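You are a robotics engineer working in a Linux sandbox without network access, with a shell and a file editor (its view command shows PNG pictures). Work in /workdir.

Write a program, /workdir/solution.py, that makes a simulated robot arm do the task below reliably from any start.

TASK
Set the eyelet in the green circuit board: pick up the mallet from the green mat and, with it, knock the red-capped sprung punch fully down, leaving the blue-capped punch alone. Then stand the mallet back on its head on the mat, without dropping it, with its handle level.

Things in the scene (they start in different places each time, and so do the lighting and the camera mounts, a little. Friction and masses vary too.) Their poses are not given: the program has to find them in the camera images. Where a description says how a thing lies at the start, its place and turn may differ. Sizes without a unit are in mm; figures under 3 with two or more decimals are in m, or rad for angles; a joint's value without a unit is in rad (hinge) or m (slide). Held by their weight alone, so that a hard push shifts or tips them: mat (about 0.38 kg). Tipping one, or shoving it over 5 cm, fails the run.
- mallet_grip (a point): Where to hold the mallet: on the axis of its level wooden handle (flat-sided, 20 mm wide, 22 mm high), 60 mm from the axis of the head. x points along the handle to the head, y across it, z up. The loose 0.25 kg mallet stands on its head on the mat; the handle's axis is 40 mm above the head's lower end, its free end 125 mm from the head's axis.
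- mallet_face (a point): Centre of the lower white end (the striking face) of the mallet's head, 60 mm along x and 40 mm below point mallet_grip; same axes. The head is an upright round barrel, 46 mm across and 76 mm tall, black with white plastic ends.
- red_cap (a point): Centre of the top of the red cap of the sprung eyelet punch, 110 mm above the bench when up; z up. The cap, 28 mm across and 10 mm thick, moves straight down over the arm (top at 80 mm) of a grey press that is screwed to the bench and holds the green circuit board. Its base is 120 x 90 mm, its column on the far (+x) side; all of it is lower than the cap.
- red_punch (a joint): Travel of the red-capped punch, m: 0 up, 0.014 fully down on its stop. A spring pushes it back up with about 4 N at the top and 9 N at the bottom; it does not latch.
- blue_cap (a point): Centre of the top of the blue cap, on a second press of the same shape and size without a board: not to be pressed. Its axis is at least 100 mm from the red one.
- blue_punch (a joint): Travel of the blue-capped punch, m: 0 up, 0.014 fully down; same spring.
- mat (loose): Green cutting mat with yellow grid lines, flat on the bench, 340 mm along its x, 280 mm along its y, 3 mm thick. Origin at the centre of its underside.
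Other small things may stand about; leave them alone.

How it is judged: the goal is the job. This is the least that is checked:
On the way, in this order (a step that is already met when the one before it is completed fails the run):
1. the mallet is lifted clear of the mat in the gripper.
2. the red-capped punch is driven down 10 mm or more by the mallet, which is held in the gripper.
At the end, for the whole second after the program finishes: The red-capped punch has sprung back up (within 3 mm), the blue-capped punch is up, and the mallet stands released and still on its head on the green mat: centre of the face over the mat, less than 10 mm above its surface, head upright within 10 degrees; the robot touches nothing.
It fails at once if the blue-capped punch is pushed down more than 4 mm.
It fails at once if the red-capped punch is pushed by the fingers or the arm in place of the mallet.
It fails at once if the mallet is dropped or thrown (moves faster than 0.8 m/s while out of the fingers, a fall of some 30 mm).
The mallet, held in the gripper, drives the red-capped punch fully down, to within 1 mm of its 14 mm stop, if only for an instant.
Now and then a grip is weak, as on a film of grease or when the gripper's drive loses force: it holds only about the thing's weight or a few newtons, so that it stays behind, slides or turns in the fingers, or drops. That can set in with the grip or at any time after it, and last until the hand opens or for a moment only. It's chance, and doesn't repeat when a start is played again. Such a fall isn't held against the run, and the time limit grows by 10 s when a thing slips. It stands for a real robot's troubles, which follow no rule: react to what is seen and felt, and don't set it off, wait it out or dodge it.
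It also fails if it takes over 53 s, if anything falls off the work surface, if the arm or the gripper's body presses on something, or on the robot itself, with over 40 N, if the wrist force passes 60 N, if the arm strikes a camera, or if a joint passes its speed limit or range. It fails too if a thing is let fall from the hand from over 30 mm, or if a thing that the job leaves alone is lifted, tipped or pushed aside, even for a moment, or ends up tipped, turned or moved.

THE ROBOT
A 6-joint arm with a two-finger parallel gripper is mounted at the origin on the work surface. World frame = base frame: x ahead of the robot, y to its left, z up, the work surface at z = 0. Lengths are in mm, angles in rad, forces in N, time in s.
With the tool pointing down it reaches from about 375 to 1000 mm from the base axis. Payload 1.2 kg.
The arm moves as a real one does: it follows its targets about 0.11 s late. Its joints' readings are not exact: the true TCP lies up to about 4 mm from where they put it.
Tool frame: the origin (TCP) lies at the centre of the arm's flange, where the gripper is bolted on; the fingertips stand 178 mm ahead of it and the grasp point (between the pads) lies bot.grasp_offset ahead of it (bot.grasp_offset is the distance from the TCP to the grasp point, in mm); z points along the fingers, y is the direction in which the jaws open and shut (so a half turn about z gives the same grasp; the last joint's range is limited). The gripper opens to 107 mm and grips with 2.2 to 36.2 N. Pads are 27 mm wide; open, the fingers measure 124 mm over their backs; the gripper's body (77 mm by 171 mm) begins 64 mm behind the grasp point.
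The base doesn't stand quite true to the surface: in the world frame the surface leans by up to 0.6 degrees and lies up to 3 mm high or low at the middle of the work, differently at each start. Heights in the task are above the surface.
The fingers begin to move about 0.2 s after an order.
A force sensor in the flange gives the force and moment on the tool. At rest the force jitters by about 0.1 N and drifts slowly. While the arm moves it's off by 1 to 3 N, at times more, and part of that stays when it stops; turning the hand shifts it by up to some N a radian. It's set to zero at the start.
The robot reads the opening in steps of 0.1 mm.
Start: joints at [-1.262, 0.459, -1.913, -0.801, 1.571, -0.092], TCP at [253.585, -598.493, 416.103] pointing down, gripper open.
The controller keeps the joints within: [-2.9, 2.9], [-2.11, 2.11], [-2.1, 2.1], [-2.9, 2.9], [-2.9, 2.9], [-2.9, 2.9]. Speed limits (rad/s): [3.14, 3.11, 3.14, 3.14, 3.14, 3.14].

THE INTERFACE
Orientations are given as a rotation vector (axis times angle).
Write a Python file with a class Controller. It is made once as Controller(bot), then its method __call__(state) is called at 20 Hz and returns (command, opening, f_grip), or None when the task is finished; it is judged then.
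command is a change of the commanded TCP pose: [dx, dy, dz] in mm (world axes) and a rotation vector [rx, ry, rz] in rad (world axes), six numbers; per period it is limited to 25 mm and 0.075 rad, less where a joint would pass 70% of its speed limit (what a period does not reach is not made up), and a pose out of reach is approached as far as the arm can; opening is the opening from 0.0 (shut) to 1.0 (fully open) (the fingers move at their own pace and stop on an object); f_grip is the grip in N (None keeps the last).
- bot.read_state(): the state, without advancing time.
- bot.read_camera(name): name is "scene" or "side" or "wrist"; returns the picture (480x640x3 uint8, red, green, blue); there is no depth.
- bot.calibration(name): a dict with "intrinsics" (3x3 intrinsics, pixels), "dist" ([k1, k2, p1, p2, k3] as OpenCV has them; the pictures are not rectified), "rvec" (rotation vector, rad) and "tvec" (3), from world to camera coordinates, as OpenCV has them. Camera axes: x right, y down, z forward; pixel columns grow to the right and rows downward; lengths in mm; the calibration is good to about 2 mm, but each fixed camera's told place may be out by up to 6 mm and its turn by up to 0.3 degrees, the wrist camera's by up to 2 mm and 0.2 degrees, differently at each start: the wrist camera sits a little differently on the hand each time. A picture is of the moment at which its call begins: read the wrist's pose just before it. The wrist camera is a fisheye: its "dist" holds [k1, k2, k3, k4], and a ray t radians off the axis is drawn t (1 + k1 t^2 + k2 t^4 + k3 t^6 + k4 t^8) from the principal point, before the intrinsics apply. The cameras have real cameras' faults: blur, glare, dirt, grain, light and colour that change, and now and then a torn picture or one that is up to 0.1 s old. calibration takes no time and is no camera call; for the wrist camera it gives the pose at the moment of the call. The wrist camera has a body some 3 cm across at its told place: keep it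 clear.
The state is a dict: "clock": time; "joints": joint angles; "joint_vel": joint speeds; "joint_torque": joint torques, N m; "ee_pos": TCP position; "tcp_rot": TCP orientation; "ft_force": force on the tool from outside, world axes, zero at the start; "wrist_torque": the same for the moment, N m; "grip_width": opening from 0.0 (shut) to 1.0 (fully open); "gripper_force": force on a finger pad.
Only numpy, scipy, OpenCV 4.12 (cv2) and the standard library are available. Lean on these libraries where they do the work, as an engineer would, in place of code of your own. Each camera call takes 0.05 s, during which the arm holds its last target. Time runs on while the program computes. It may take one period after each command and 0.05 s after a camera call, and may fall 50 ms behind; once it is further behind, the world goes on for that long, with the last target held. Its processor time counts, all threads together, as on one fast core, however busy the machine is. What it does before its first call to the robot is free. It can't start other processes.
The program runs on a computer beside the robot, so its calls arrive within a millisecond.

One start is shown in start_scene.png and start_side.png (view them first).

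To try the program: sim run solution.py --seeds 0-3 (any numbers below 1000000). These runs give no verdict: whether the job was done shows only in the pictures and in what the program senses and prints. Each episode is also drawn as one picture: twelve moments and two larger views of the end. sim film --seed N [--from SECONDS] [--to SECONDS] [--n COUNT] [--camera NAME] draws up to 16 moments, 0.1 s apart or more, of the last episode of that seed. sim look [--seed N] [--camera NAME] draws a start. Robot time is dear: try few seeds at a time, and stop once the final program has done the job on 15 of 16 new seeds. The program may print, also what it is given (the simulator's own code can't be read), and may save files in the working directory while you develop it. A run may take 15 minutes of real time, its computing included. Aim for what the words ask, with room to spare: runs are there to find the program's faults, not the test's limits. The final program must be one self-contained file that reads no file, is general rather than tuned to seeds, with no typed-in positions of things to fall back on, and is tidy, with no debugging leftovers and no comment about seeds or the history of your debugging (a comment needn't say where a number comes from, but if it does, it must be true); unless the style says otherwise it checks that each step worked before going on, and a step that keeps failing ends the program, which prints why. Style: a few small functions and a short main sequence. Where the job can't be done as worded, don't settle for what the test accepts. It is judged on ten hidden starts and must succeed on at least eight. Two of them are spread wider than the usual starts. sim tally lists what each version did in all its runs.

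View /workdir/start_scene.png

View /workdir/start_side.png

```bash
cd /workdir; ls -la; sim --help; sim run --help; sim look --help; sim film --help; nproc; python3 -V
```

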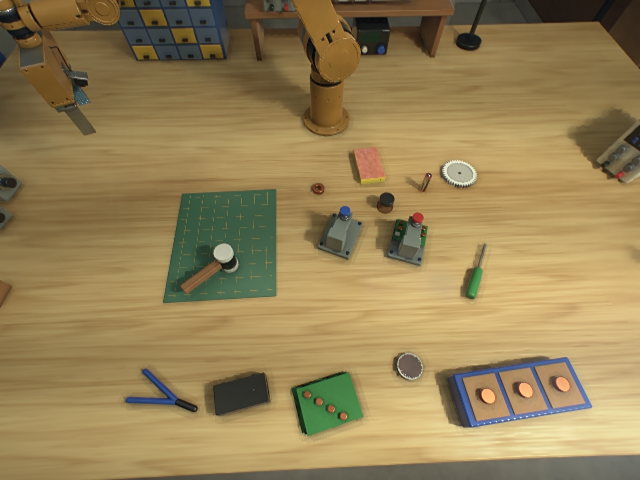

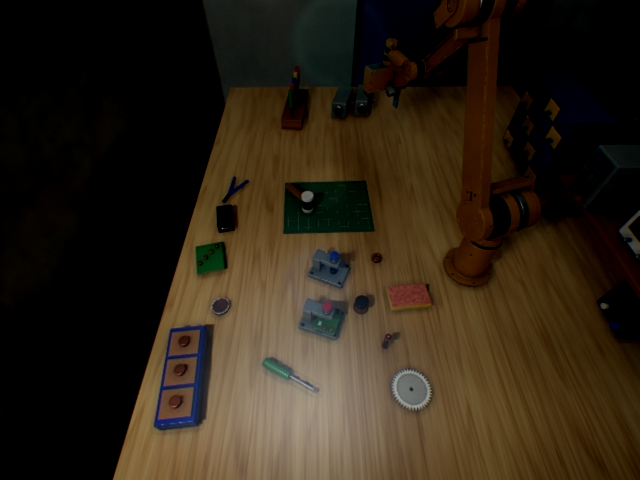

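```text
total 556
drwxr-xr-x  3 agent agent   4096 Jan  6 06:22 .
drwxr-xr-x 23 root  root    4096 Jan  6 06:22 ..
drwxr-xr-x  2 agent agent   4096 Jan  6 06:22 pics
-rw-r--r--  1 agent agent 306518 Jan  1  1970 start_scene.png
-rw-r--r--  1 agent agent 246791 Jan  1  1970 start_side.png
usage: sim [-h] {run,look,film,tally} ...

positional arguments:
  {run,look,film,tally}

options:
  -h, --help            show this help message and exit
usage: sim run [-h] [--seeds SEEDS] [--film] program

positional arguments:
  program

options:
  -h, --help     show this help message and exit
  --seeds SEEDS
  --film
usage: sim look [-h] [--seed SEED] [--camera CAMERA]

options:
  -h, --help       show this help message and exit
  --seed SEED
  --camera CAMERA
usage: sim film [-h] [--seed SEED] [--from START] [--to STOP] [--n N]
                [--camera CAMERA]

options:
  -h, --help       show this help message and exit
  --seed SEED
  --from START
  --to STOP
  --n N
  --camera CAMERA
4
Python 3.13.15
```

```bash
cd /workdir; for s in 1 2 3 4 5 6; do sim look --seed $s; done; sim look --seed 1 --camera wrist; ls pics; python3 -c "import cv2,scipy;print(cv2.__version__,scipy.__version__)"; pip list 2>/dev/null
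```

```text
picture: /workdir/pics/look_1.png
picture: /workdir/pics/look_2.png
picture: /workdir/pics/look_3.png
picture: /workdir/pics/look_4.png
picture: /workdir/pics/look_5.png
picture: /workdir/pics/look_6.png
picture: /workdir/pics/look_7.png
look_1.png
look_2.png
look_3.png
look_4.png
look_5.png
look_6.png
look_7.png
4.12.0 1.16.1
```

```bash
cd /workdir; python3 -c "
import cv2,numpy as np
I=[cv2.imread(f'pics/look_{i}.png') for i in range(1,8)]
print([i.shape for i in I])
cv2.imwrite('m.png',np.vstack([np.hstack(I[0:3]),np.hstack(I[3:6])]))"
```

View /workdir/m.png

View /workdir/pics/look_7.png

```text
[(480, 640, 3), (480, 640, 3), (480, 640, 3), (480, 640, 3), (480, 640, 3), (480, 640, 3), (480, 640, 3)]
```

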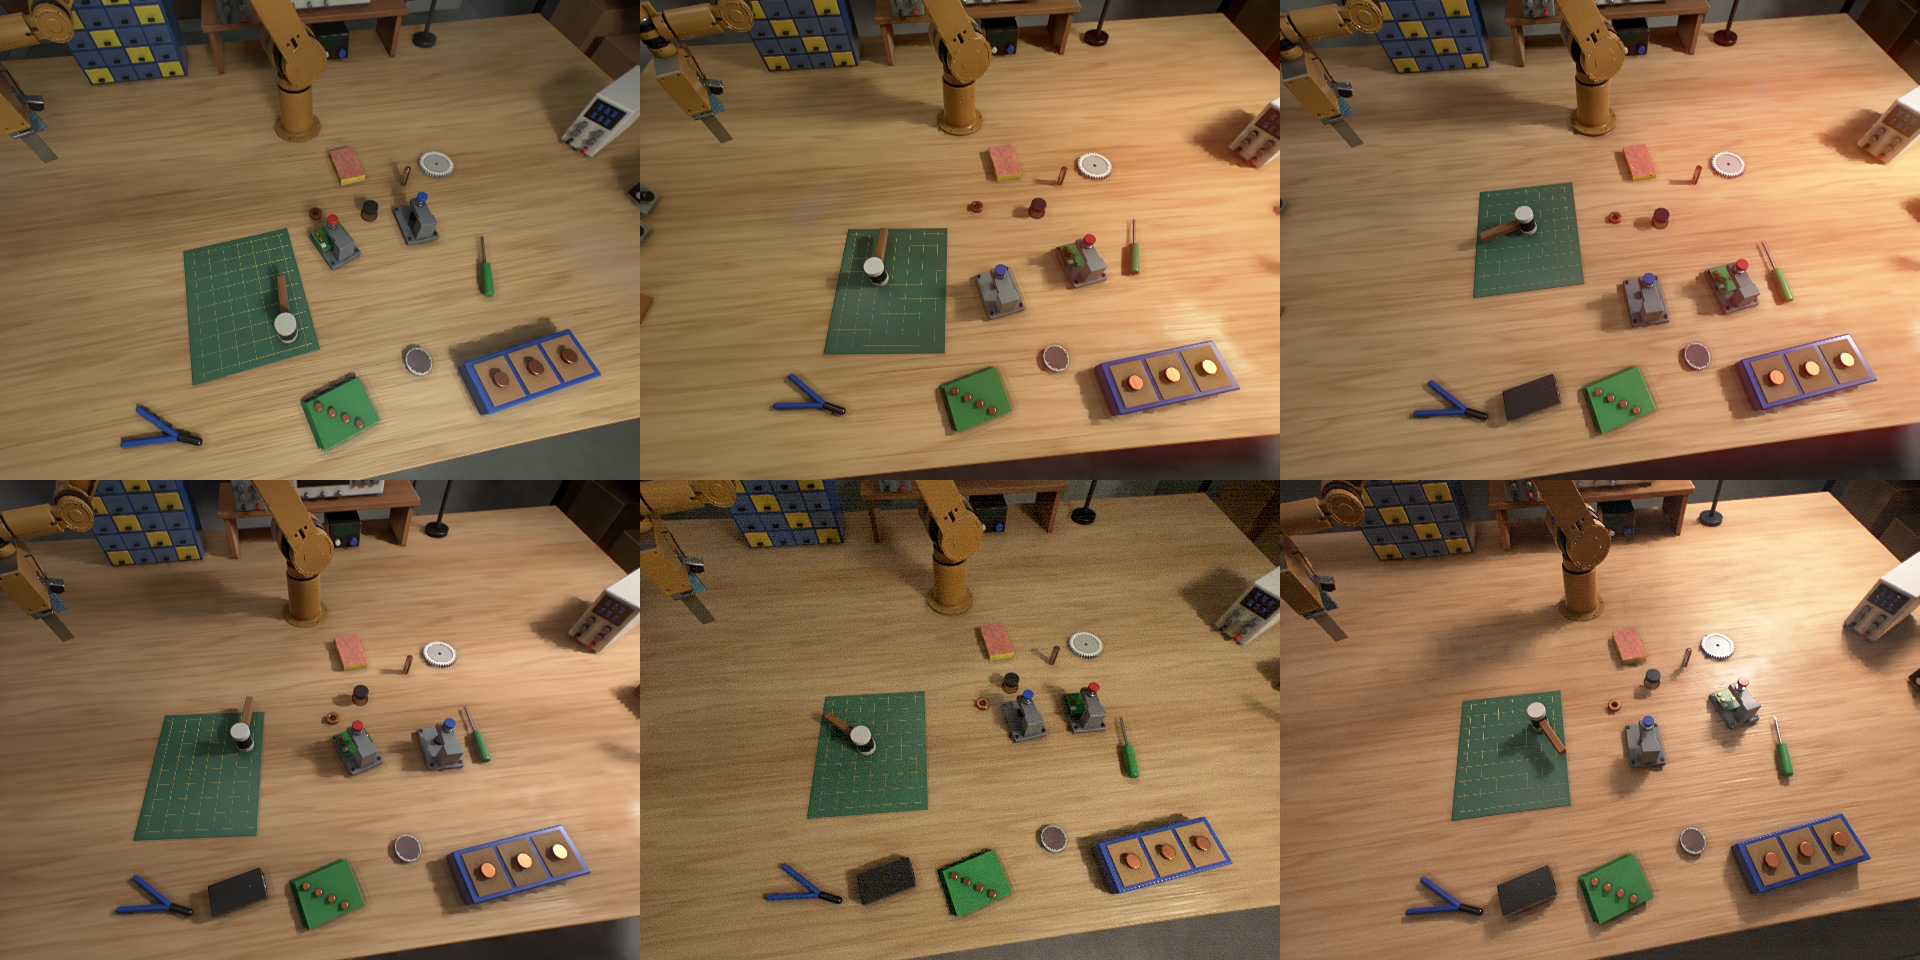

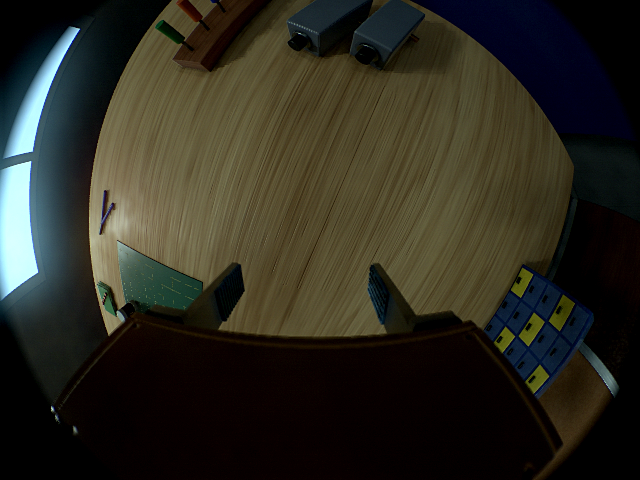

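```bash
cd /workdir; mkdir -p d; cat > probe.py <<'E'
import numpy as np, cv2, pickle, time
class Controller:
    def __init__(s,bot):
        s.bot=bot
        st=bot.read_state(); print(st, bot.grasp_offset, [a for a in dir(bot) if a[0]!='_'])
        D={'st':st}
        for n in ('scene','side','wrist'):
            c=bot.calibration(n); print(n,c)
            D[n]=(c,[bot.read_camera(n) for _ in range(3)])
        pickle.dump(D,open('d/p_%d.pkl'%(time.time()*1000),'wb'))
    def __call__(s,st): return None
E
sim run probe.py --seeds 0-0; ls d pics
```

```text
seed 0: ran (1.75 s)
  peaks (forces smoothed over 0.04 s; joint_speed as a share of its limit): {'wrist_N': 0.02, 'joint_speed': 0.0}
  printed:
    {'clock': 0.0, 'joints': array([-1.26240481,  0.45851668, -1.91292256, -0.8000374 ,  1.57079996,
           -0.09241249]), 'joint_vel': array([ 0.00143917, -0.00104223, -0.0033092 , -0.00156317, -0.00302683,
           -0.00024618]), 'joint_torque': array([-4.10339056e-02, -2.31565069e+01,  8.97334204e+00, -1.96307912e+00,
           -1.09531770e-03,  3.64988353e-03]), 'ee_pos': array([ 253.57386407, -598.46803743,  415.99602891]), 'tcp_rot': array([-2.61887158e+00,  1.73456429e+00,  7.37456558e-04]), 'ft_force': array([0., 0., 0.]), 'wrist_torque': array([-8.94156686e-05, -1.25810702e-03,  7.61042023e-04]), 'gripper_force': 0.0, 'grip_width': 1.0003184713375797} 166.1 ['Unreachable', 'calibration', 'grasp_offset', 'read_camera', 'read_state']
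    scene {'intrinsics': array([[329.51111111,   0.        , 319.5       ],
           [  0.        , 329.51111111, 239.5       ],
           [  0.        ,   0.        ,   1.        ]]), 'dist': array([-0.0091,  0.0116,  0.    ,  0.    ,  0.    ]), 'rvec': array([ 2.00810679,  1.80437943, -0.47883599]), 'tvec': array([ -30.47353055, -404.06975462, 1156.14868876])}
    side {'intrinsics': array([[350.07333333,   0.        , 318.3       ],
           [  0.        , 350.07333333, 240.21333333],
           [  0.        ,   0.        ,   1.        ]]), 'dist': array([0., 0., 0., 0., 0.]), 'rvec': array([-0.05121093,  2.95190977, -1.06311466]), 'tvec': array([ 530.31534385,  106.33019209, 1181.22209822])}
    wrist {'intrinsics': array([[213. ,   0. , 319.5],
           [  0. , 213.1, 239.5],
           [  0. ,   0. ,   1. ]]), 'dist': array([-0.0129, -0.0052,  0.    ,  0.    ]), 'rvec': array([-0.60760828,  2.99348459,  0.43236029]), 'tvec': array([-12.23164483, 586.78748066, 585.43903855])}
1 run
d:
p_1799216700458.pkl

pics:
look_1.png
look_2.png
look_3.png
look_4.png
look_5.png
look_6.png
look_7.png
```

```bash
cd /workdir; python3 -c "
import pickle,glob,numpy as np
from scipy.spatial.transform import Rotation as R
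np.set_printoptions(precision=3,suppress=True)
D=pickle.load(open(glob.glob('d/p*')[0],'rb'));st=D['st']
Rt=R.from_rotvec(st['tcp_rot']).as_matrix();print(Rt)
for n in ('scene','side','wrist'):
  c=D[n][0];M=R.from_rotvec(c['rvec']).as_matrix();C=-M.T@c['tvec'];print(n,C,M[2])
print(Rt.T@(C-st['ee_pos']));print(Rt.T@M.T)
"; for s in 1 2 3 4 5 6; do sim look --seed $s --camera side; done;python3 -c "
import cv2,numpy as np
I=[cv2.imread(f'pics/look_{i}.png') for i in range(8,14)]
cv2.imwrite('m.png',np.vstack([np.hstack(I[0:3]),np.hstack(I[3:6])]))"
```

View /workdir/m.png

```text
[[ 0.39  -0.921 -0.   ]
 [-0.921 -0.39   0.001]
 [-0.001 -0.    -1.   ]]
scene [930.259 -80.013 793.156] [-0.502  0.064 -0.863]
side [524.433 686.765 970.128] [ 0.008 -0.637 -0.77 ]
wrist [ 272.632 -675.614  395.507] [-0.11   0.261 -0.959]
[78.48  12.552 20.441]
[[-0.    -0.959 -0.282]
 [ 1.    -0.    -0.   ]
 [ 0.    -0.282  0.959]]
picture: /workdir/pics/look_8.png
picture: /workdir/pics/look_9.png
picture: /workdir/pics/look_10.png
picture: /workdir/pics/look_11.png
picture: /workdir/pics/look_12.png
picture: /workdir/pics/look_13.png
```

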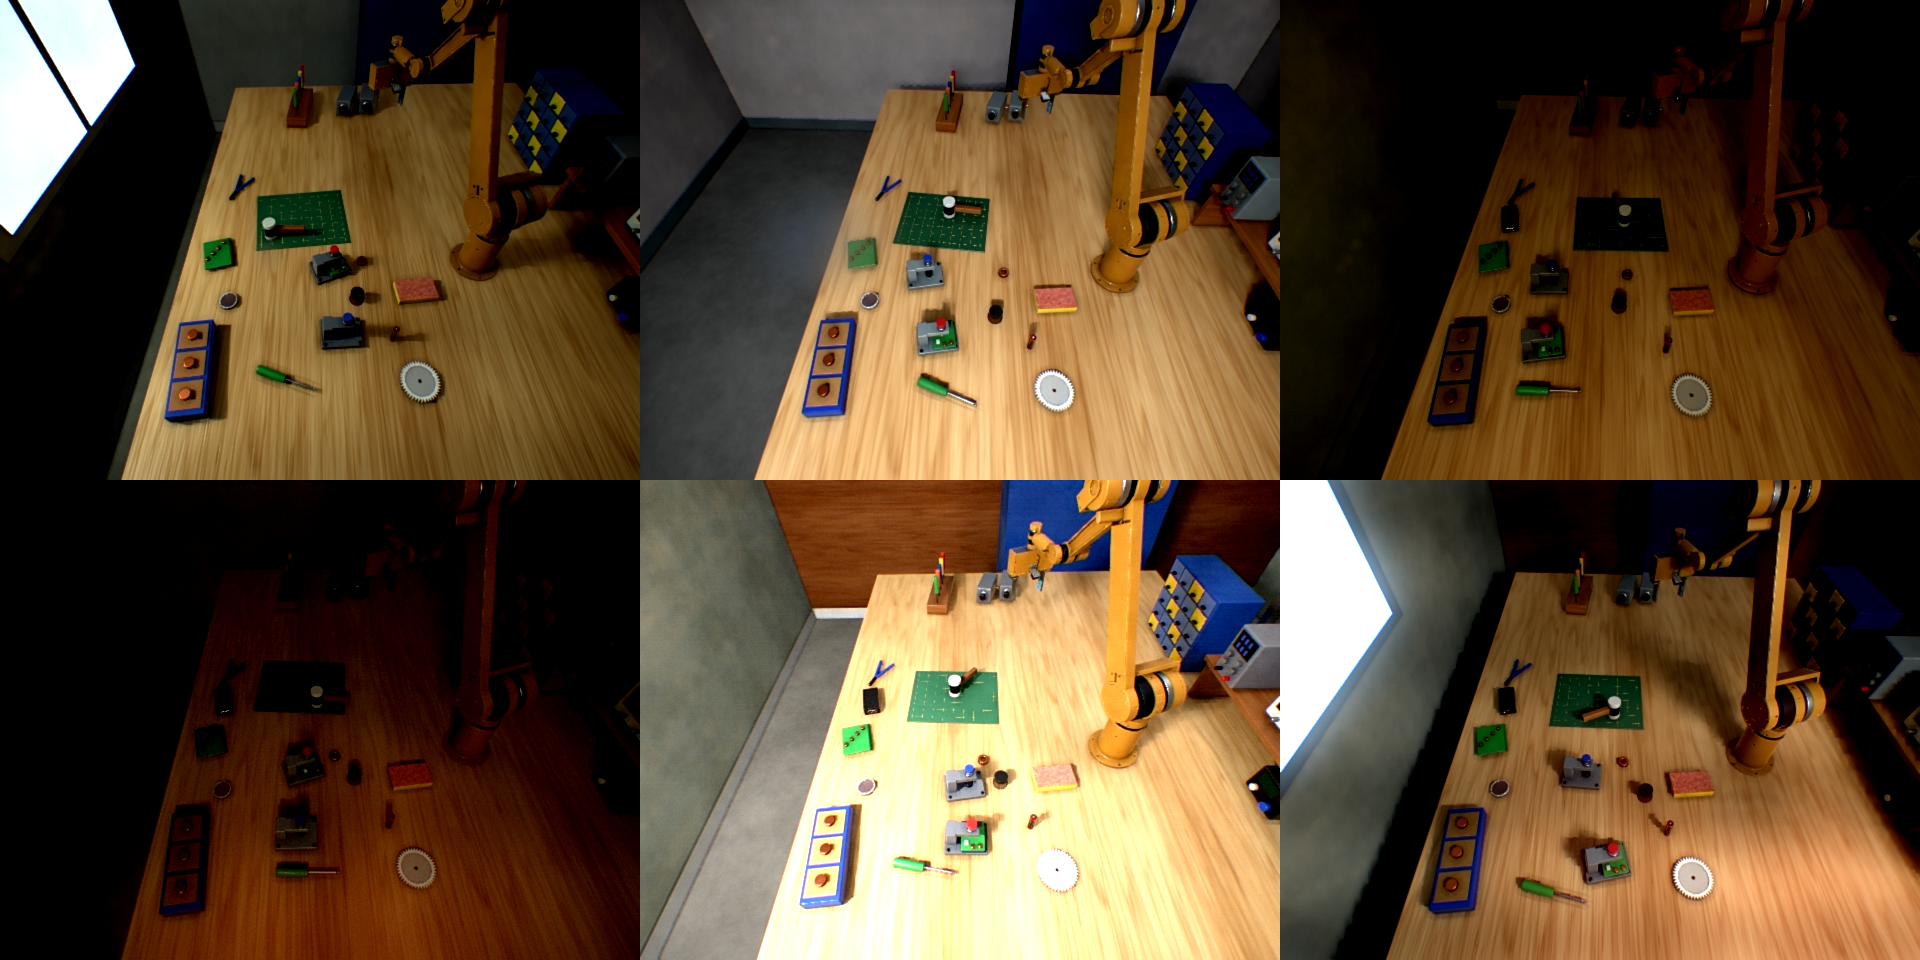

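```bash
cd /workdir; mv d/p_*.pkl d/s0.pkl; cat > probe.py <<'E'
import numpy as np, cv2, pickle, time
class Controller:
    def __init__(s,bot):
        D={'st':bot.read_state()}
        for n in ('scene','side'):
            D[n]=(bot.calibration(n),[bot.read_camera(n) for _ in range(3)])
        f='d/p_%d.pkl'%(time.time()*1000); print(f, D['st']['joints'])
        pickle.dump(D,open(f,'wb'))
    def __call__(s,st): return None
E
time sim run probe.py --seeds 1-9 | grep -E "seed|pkl"
```

```text
seed 1: ran (1.6 s)
    d/p_1799216823593.pkl [-1.26240456  0.45852206 -1.91293087 -0.80004291  1.57079672 -0.09239677]
seed 2: ran (1.6 s)
    d/p_1799216821188.pkl [-1.26238923  0.45912405 -1.91327863 -0.80003899  1.57079582 -0.09239222]
seed 3: ran (1.6 s)
    d/p_1799216821068.pkl [-1.26239255  0.45852095 -1.91328477 -0.80003877  1.57081464 -0.09239975]
seed 4: ran (1.6 s)
    d/p_1799216821838.pkl [-1.26240246  0.45852206 -1.91328033 -0.80003511  1.57079898 -0.09240052]
seed 5: ran (1.6 s)
    d/p_1799216842121.pkl [-1.26239531  0.45851618 -1.91293006 -0.80004818  1.57080486 -0.09240812]
seed 6: ran (1.6 s)
    d/p_1799216843365.pkl [-1.26240982  0.45851509 -1.91293054 -0.80004217  1.5707894  -0.09239311]
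seed 7: ran (1.6 s)
    d/p_1799216848791.pkl [-1.26240016  0.45852233 -1.91328406 -0.80004941  1.57080608 -0.09240597]
seed 8: ran (1.6 s)
    d/p_1799216852463.pkl [-1.26240186  0.45851811 -1.9132927  -0.80003448  1.57080422 -0.09239129]
seed 9: ran (1.6 s)
    d/p_1799216865573.pkl [-1.26239698  0.45851342 -1.91327219 -0.80002743  1.57078914 -0.09239625]

real	1m5.976s
user	0m0.147s
sys	0m0.067s
```

```bash
cd /workdir/d; i=1; for t in 823593 821188 821068 821838 842121 843365 848791 852463 865573; do mv p_1799216$t.pkl s$i.pkl; i=$((i+1)); done; cd ..; cat > v.py <<'E'
import pickle,numpy as np,cv2
def plan(img,c,z,x0=250,x1=1000,y0=-650,y1=500,res=2):
    X,Y=np.meshgrid(np.arange(x0,x1,res),np.arange(y0,y1,res),indexing='ij')
    P=np.stack([X,Y,np.full(X.shape,z)],-1).reshape(-1,1,3).astype(float)
    uv=cv2.projectPoints(P,c['rvec'],c['tvec'],c['intrinsics'],c['dist'])[0].reshape(*X.shape,2).astype(np.float32)
    return cv2.remap(img,uv,None,cv2.INTER_CUBIC)
o=[]
for i in range(10):
    D=pickle.load(open(f'd/s{i}.pkl','rb'));c,I=D['scene']
    o.append(plan(np.median(I,0).astype(np.uint8),c,79,250,900,-550,400,1.5)[...,::-1])
o+= [o[0]*0]*2
cv2.imwrite('m.png',np.vstack([np.hstack(o[i:i+3]) for i in (0,3,6,9)]))
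E
python3 v.py
```

View /workdir/m.png

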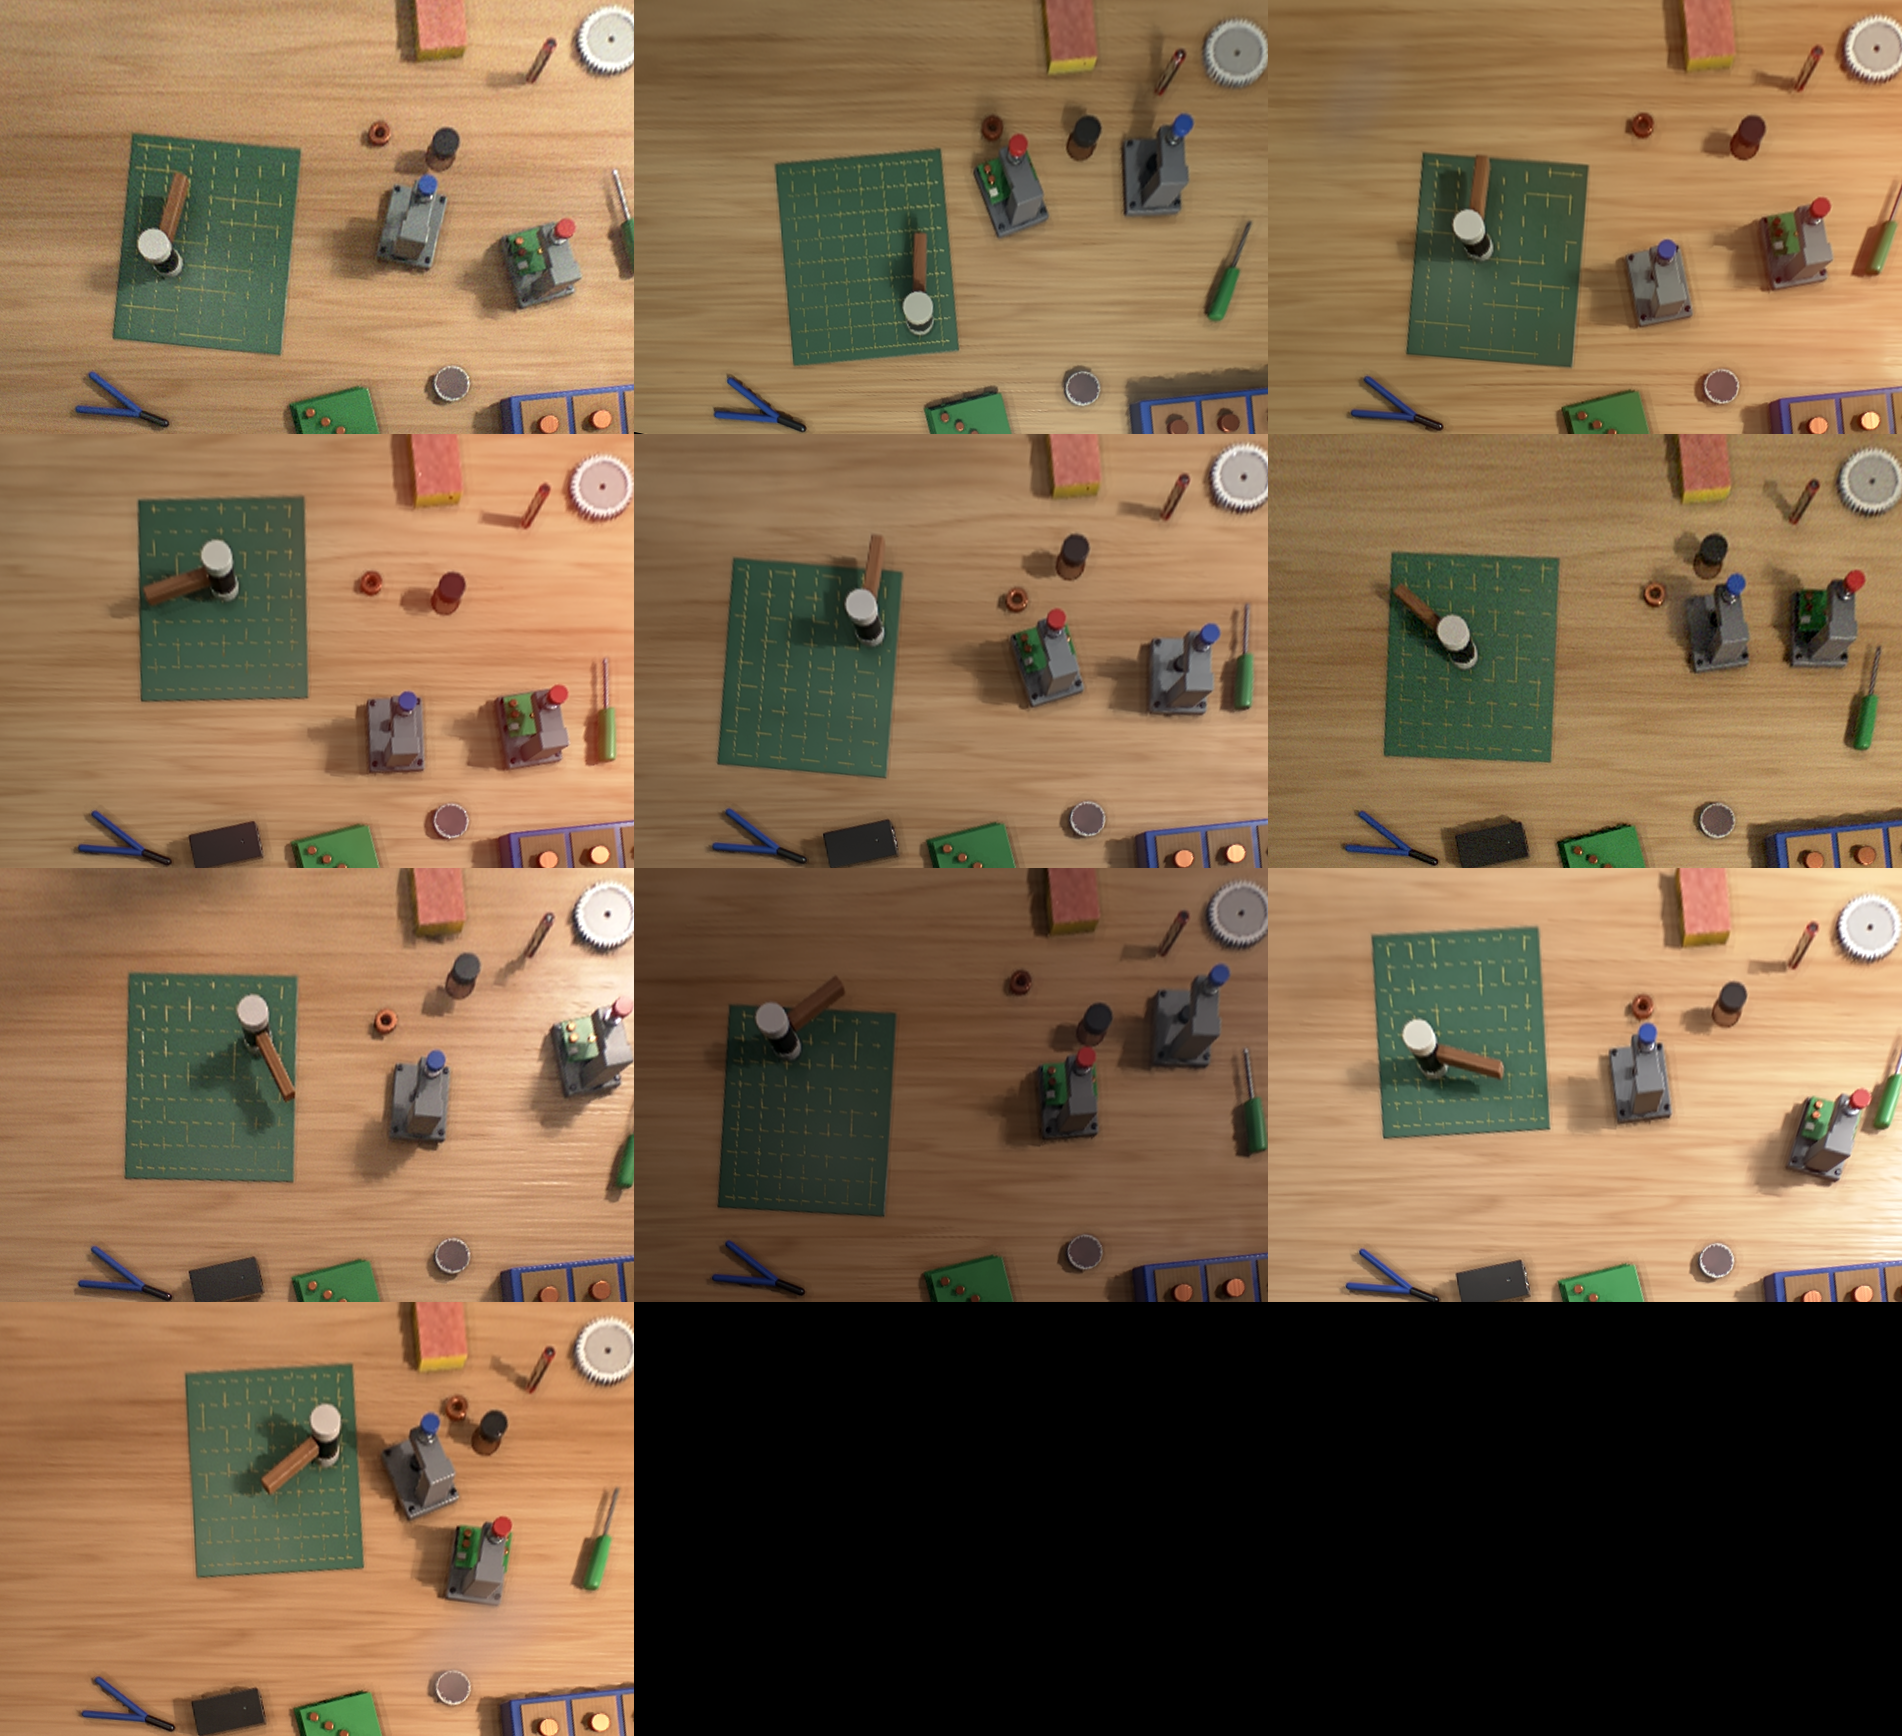

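```bash
cd /workdir; cat > vis.py <<'E'
import cv2
import numpy as np
from scipy.spatial.transform import Rotation as Rot

HEAD_R, CAP_R, CAP_Z, MAT_Z = 23.0, 14.0, 110.0, 3.0

class View:
    def __init__(self, image, calib):
        self.image = image
        self.K, self.dist = np.asarray(calib["intrinsics"], float), np.asarray(calib["dist"], float)
        self.R, self.t = Rot.from_rotvec(calib["rvec"]).as_matrix(), np.asarray(calib["tvec"], float)
        self.eye = -self.R.T @ self.t
        self.lens = cv2.fisheye if len(self.dist) == 4 else cv2

    def plan(self, centre, half, res, axes=np.eye(3)):
        n = int(half / res)
        corner = centre - n * res * (axes[:, 0] + axes[:, 1])
        rays = np.column_stack([self.R @ axes[:, 0] * res, self.R @ axes[:, 1] * res, self.R @ corner + self.t])
        maps = self.lens.initUndistortRectifyMap(self.K, self.dist, np.eye(3), np.linalg.inv(rays), (2*n+1, 2*n+1), cv2.CV_32FC1)
        return cv2.remap(self.image, *maps, cv2.INTER_LINEAR).astype(np.float32)

def chroma(rgb):
    return np.moveaxis(rgb / (rgb.sum(-1, keepdims=True) + 20), -1, 0)

def ring_mean(img, r0, r1):
    n=int(np.ceil(r1)); d = np.hypot(*np.mgrid[-n:n+1, -n:n+1])
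    k = ((d >= r0) & (d <= r1)).astype(np.float32)
    return cv2.filter2D(img, -1, k / k.sum())
E
cat > v.py <<'E'
import pickle,time
from vis import *
o=[]
for i in range(10):
    D=pickle.load(open(f'd/s{i}.pkl','rb'));c,I=D['scene']
    v=View(np.median(I,0).astype(np.uint8),c)
    t=time.time();p=v.plan(np.array([600,0,110.]),600,2);t=time.time()-t
    r,g,b=chroma(p)
    red=r-g-np.maximum(g-b,0)*1.5
    sc=ring_mean(red,0,6)-ring_mean(red,9,12)
    grey=((np.max([r,g,b],0)-np.min([r,g,b],0))<0.12).astype(np.float32)
    out=[]
    s=sc.copy()
    for k in range(4):
        _,m,_,(x,y)=cv2.minMaxLoc(s);cv2.circle(s,(x,y),15,-1,-1);out.append((round(m,2),x*2,y*2-600,p[y,x].astype(int).tolist()))
    print(i,round(t,3),out)
    blue=b-r
    sc=ring_mean(blue,0,6)-ring_mean(blue,9,12)
    out=[];s=sc.copy()
    for k in range(3):
        _,m,_,(x,y)=cv2.minMaxLoc(s);cv2.circle(s,(x,y),15,-1,-1);out.append((round(m,2),x*2,y*2-600,p[y,x].astype(int).tolist()))
    print('    blue',out)
    o.append(np.clip(np.dstack([blue*500+60,(g-r)*1000+100,red*600]),0,255).astype(np.uint8).transpose(1,0,2)[100:500])
o+= [o[0]*0]*2
cv2.imwrite('m.png',np.vstack([np.hstack(o[i:i+3]) for i in (0,3,6,9)]))
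E
python3 v.py
```

View /workdir/m.png

```text
0 0.024 [(0.29, 608, 280, [214, 90, 80]), (0.17, 542, -272, [132, 89, 63]), (0.17, 920, -112, [126, 99, 70]), (0.15, 890, -118, [109, 92, 58])]
    blue [(0.37, 544, 84, [69, 93, 160]), (0.32, 866, -344, [30, 34, 77]), (0.24, 926, 212, [67, 87, 137])]
1 0.011 [(0.44, 488, 20, [145, 44, 41]), (0.19, 628, -120, [115, 78, 52]), (0.18, 356, 80, [140, 82, 68]), (0.17, 532, 14, [86, 88, 88])]
    blue [(0.46, 460, 256, [38, 65, 126]), (0.35, 874, -338, [28, 44, 80]), (0.24, 930, 204, [61, 87, 147])]
2 0.007 [(0.38, 578, 262, [173, 53, 46]), (0.19, 460, 6, [81, 37, 16]), (0.16, 462, 168, [79, 39, 34]), (0.15, 352, 88, [179, 101, 81])]
    blue [(0.33, 638, 42, [74, 72, 131]), (0.32, 872, -332, [23, 29, 66]), (0.21, 832, -378, [41, 57, 104])]
3 0.006 [(0.33, 654, 268, [205, 69, 66]), (0.21, 494, 0, [103, 33, 16]), (0.2, 492, 120, [108, 43, 41]), (0.16, 868, 192, [89, 41, 46])]
    blue [(0.32, 874, -338, [15, 23, 67]), (0.31, 662, 54, [84, 73, 136]), (0.2, 876, -402, [29, 44, 90])]
4 0.007 [(0.41, 546, 76, [161, 52, 51]), (0.16, 894, -114, [112, 88, 62]), (0.16, 924, -106, [102, 78, 55]), (0.16, 344, 88, [176, 103, 88])]
    blue [(0.39, 566, 298, [63, 82, 147]), (0.35, 872, -336, [11, 28, 71]), (0.25, 926, 214, [58, 72, 125])]
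5 0.007 [(0.43, 490, 310, [171, 47, 42]), (0.24, 540, 280, [96, 94, 89]), (0.23, 902, -118, [156, 124, 84]), (0.23, 530, -312, [103, 66, 39])]
    blue [(0.46, 496, 140, [45, 68, 131]), (0.34, 874, -340, [16, 27, 74]), (0.28, 864, 200, [50, 66, 126])]
6 0.006 [(0.15, 910, -112, [131, 97, 70]), (0.14, 840, -56, [173, 127, 91]), (0.14, 534, -150, [133, 83, 52]), (0.14, 484, 358, [233, 164, 164])]
    blue [(0.31, 876, -338, [22, 34, 79]), (0.3, 556, 94, [83, 95, 151]), (0.26, 930, 212, [47, 59, 108])]
7 0.012 [(0.39, 552, 116, [120, 36, 38]), (0.19, 906, -116, [90, 65, 46]), (0.17, 444, 22, [27, 11, 10]), (0.17, 874, 398, [178, 102, 70])]
    blue [(0.39, 868, -340, [10, 19, 55]), (0.38, 432, 308, [49, 61, 109]), (0.3, 926, 210, [31, 42, 82])]
8 0.005 [(0.3, 614, 316, [235, 110, 108]), (0.16, 922, -114, [153, 122, 91]), (0.16, 568, -206, [149, 102, 74]), (0.15, 366, 82, [225, 137, 120])]
    blue [(0.41, 518, 14, [69, 92, 170]), (0.32, 882, -338, [38, 63, 138]), (0.24, 936, 206, [71, 93, 164])]
9 0.006 [(0.41, 604, 188, [189, 59, 53]), (0.2, 906, -110, [183, 127, 85]), (0.18, 638, 168, [129, 120, 115]), (0.17, 840, -64, [190, 132, 87])]
    blue [(0.44, 454, 88, [57, 77, 138]), (0.33, 872, -332, [29, 37, 80]), (0.26, 864, 206, [76, 91, 149])]
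```

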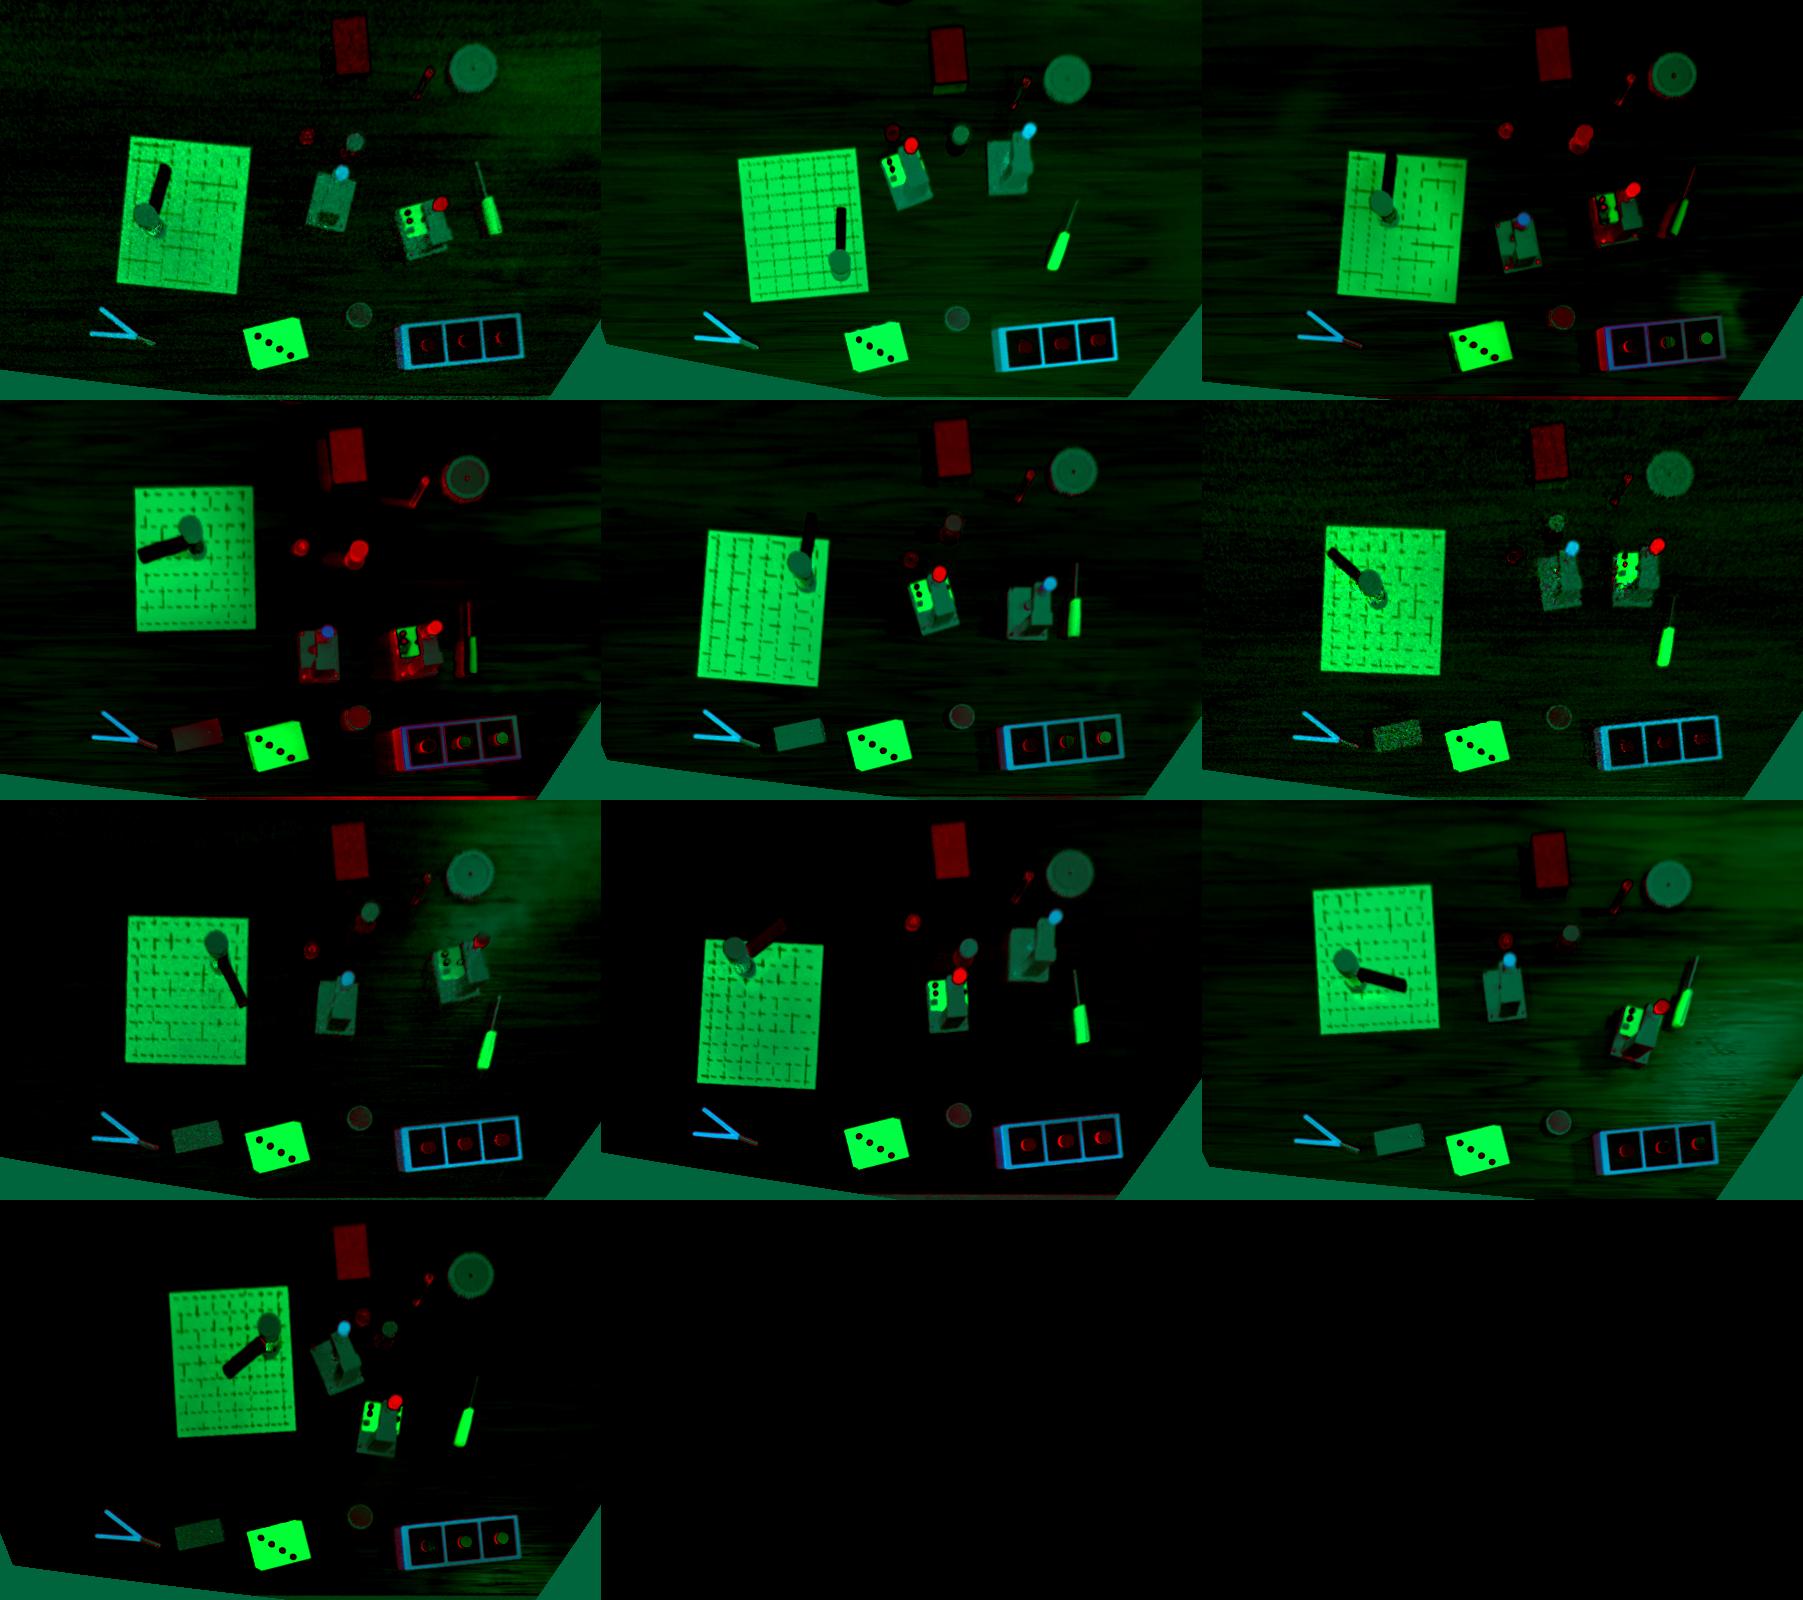

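```bash
cd /workdir; cat > v.py <<'E'
import pickle,time
from vis import *
def redness(rgb):
    r,g,b=chroma(rgb); return np.maximum(r-g-1.5*np.maximum(g-b,0),0)
def blueness(rgb):
    r,g,b=chroma(rgb); return np.maximum(b-np.maximum(r,g),0)
for i in range(10):
    D=pickle.load(open(f'd/s{i}.pkl','rb'))
    V=[View(np.median(D[n][1],0).astype(np.uint8),D[n][0]) for n in ('scene','side')]
    for f in redness,blueness:
        S=[]
        for v in V:
            red=f(v.plan(np.array([600,0,110.]),600,2))
            S.append(cv2.dilate(np.maximum(ring_mean(red,0,6)-1.5*ring_mean(red,9,12),0),np.ones((5,5))))
        r,g,b=chroma(V[0].plan(np.array([600+35,0,80.]),600,2))
        grey=ring_mean(np.clip(1-(np.max([r,g,b],0)-np.min([r,g,b],0))/0.25,0,1),0,6)
        s=np.sqrt(S[0]*(S[1]+0.03))*grey
        out=[]
        for k in range(3):
            _,m,_,(x,y)=cv2.minMaxLoc(s);cv2.circle(s,(x,y),15,-1,-1);out.append((round(m,3),x*2,y*2-600,[round(float(a[y,x]),2) for a in (*S,grey)]))
        print(i,f.__name__,out)
E
python3 v.py
```

```text
0 redness [(0.371, 612, 284, [0.27, 0.56, 0.93]), (0.025, 864, 388, [0.04, 0.08, 0.4]), (0.021, 512, 96, [0.03, 0.0, 0.75])]
0 blueness [(0.244, 550, 84, [0.18, 0.34, 0.94]), (0.027, 864, 208, [0.08, 0.0, 0.55]), (0.026, 894, 210, [0.07, 0.0, 0.55])]
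1 redness [(0.53, 486, 24, [0.38, 0.77, 0.97]), (0.048, 424, 220, [0.02, 0.26, 0.61]), (0.019, 894, 316, [0.07, 0.02, 0.33])]
1 blueness [(0.328, 458, 258, [0.23, 0.51, 0.93]), (0.036, 868, 200, [0.09, 0.0, 0.69]), (0.028, 898, 202, [0.06, 0.0, 0.66])]
2 redness [(0.373, 582, 266, [0.33, 0.66, 0.78]), (0.041, 646, 38, [0.06, 0.02, 0.83]), (0.039, 1006, 142, [0.05, 0.0, 0.96])]
2 blueness [(0.244, 642, 46, [0.18, 0.42, 0.87]), (0.015, 878, -336, [0.13, 0.0, 0.24]), (0.014, 900, 286, [0.01, 0.11, 0.36])]
3 redness [(0.287, 654, 274, [0.3, 0.43, 0.77]), (0.108, 682, 46, [0.06, 0.26, 0.83]), (0.064, 872, 384, [0.07, 0.24, 0.48])]
3 blueness [(0.219, 664, 54, [0.15, 0.42, 0.84]), (0.017, 878, -336, [0.14, 0.0, 0.26]), (0.014, 868, -408, [0.08, 0.0, 0.29])]
4 redness [(0.375, 548, 80, [0.36, 0.39, 0.96]), (0.061, 606, 250, [0.03, 0.16, 0.84]), (0.049, 890, 326, [0.06, 0.19, 0.43])]
4 blueness [(0.315, 572, 298, [0.2, 0.48, 0.98]), (0.028, 866, 210, [0.1, 0.0, 0.53]), (0.026, 896, 212, [0.08, 0.0, 0.53])]
5 redness [(0.342, 492, 312, [0.37, 0.35, 0.91]), (0.019, 536, 242, [0.02, 0.0, 0.72]), (0.018, 552, 100, [0.01, 0.0, 0.86])]
5 blueness [(0.226, 498, 144, [0.23, 0.24, 0.9]), (0.03, 864, 206, [0.1, 0.0, 0.54]), (0.027, 894, 208, [0.07, 0.0, 0.58])]
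6 redness [(0.234, 480, 362, [0.12, 0.57, 0.88]), (0.032, 394, 232, [0.03, 0.23, 0.35]), (0.029, 444, 114, [0.03, 0.43, 0.25])]
6 blueness [(0.25, 554, 96, [0.16, 0.46, 0.9]), (0.031, 862, 208, [0.1, 0.0, 0.59]), (0.029, 902, 430, [0.06, 0.14, 0.3])]
7 redness [(0.382, 552, 118, [0.36, 0.44, 0.93]), (0.026, 992, 48, [0.02, 0.0, 1.0]), (0.026, 994, 78, [0.02, 0.0, 1.0])]
7 blueness [(0.221, 434, 304, [0.19, 0.25, 0.95]), (0.027, 864, 206, [0.11, 0.0, 0.47]), (0.021, 894, 210, [0.08, 0.0, 0.43])]
8 redness [(0.328, 608, 316, [0.25, 0.43, 0.97]), (0.05, 486, 4, [0.1, 0.0, 0.85]), (0.024, 994, 368, [0.0, 0.12, 0.93])]
8 blueness [(0.264, 514, 16, [0.21, 0.32, 0.98]), (0.031, 878, 202, [0.09, 0.0, 0.6]), (0.028, 908, 204, [0.08, 0.0, 0.56])]
9 redness [(0.363, 600, 194, [0.36, 0.52, 0.81]), (0.031, 886, 386, [0.05, 0.02, 0.6]), (0.027, 892, 312, [0.05, 0.02, 0.56])]
9 blueness [(0.228, 454, 94, [0.18, 0.38, 0.83]), (0.028, 884, 432, [0.02, 0.09, 0.55]), (0.026, 838, 426, [0.04, 0.05, 0.45])]
```

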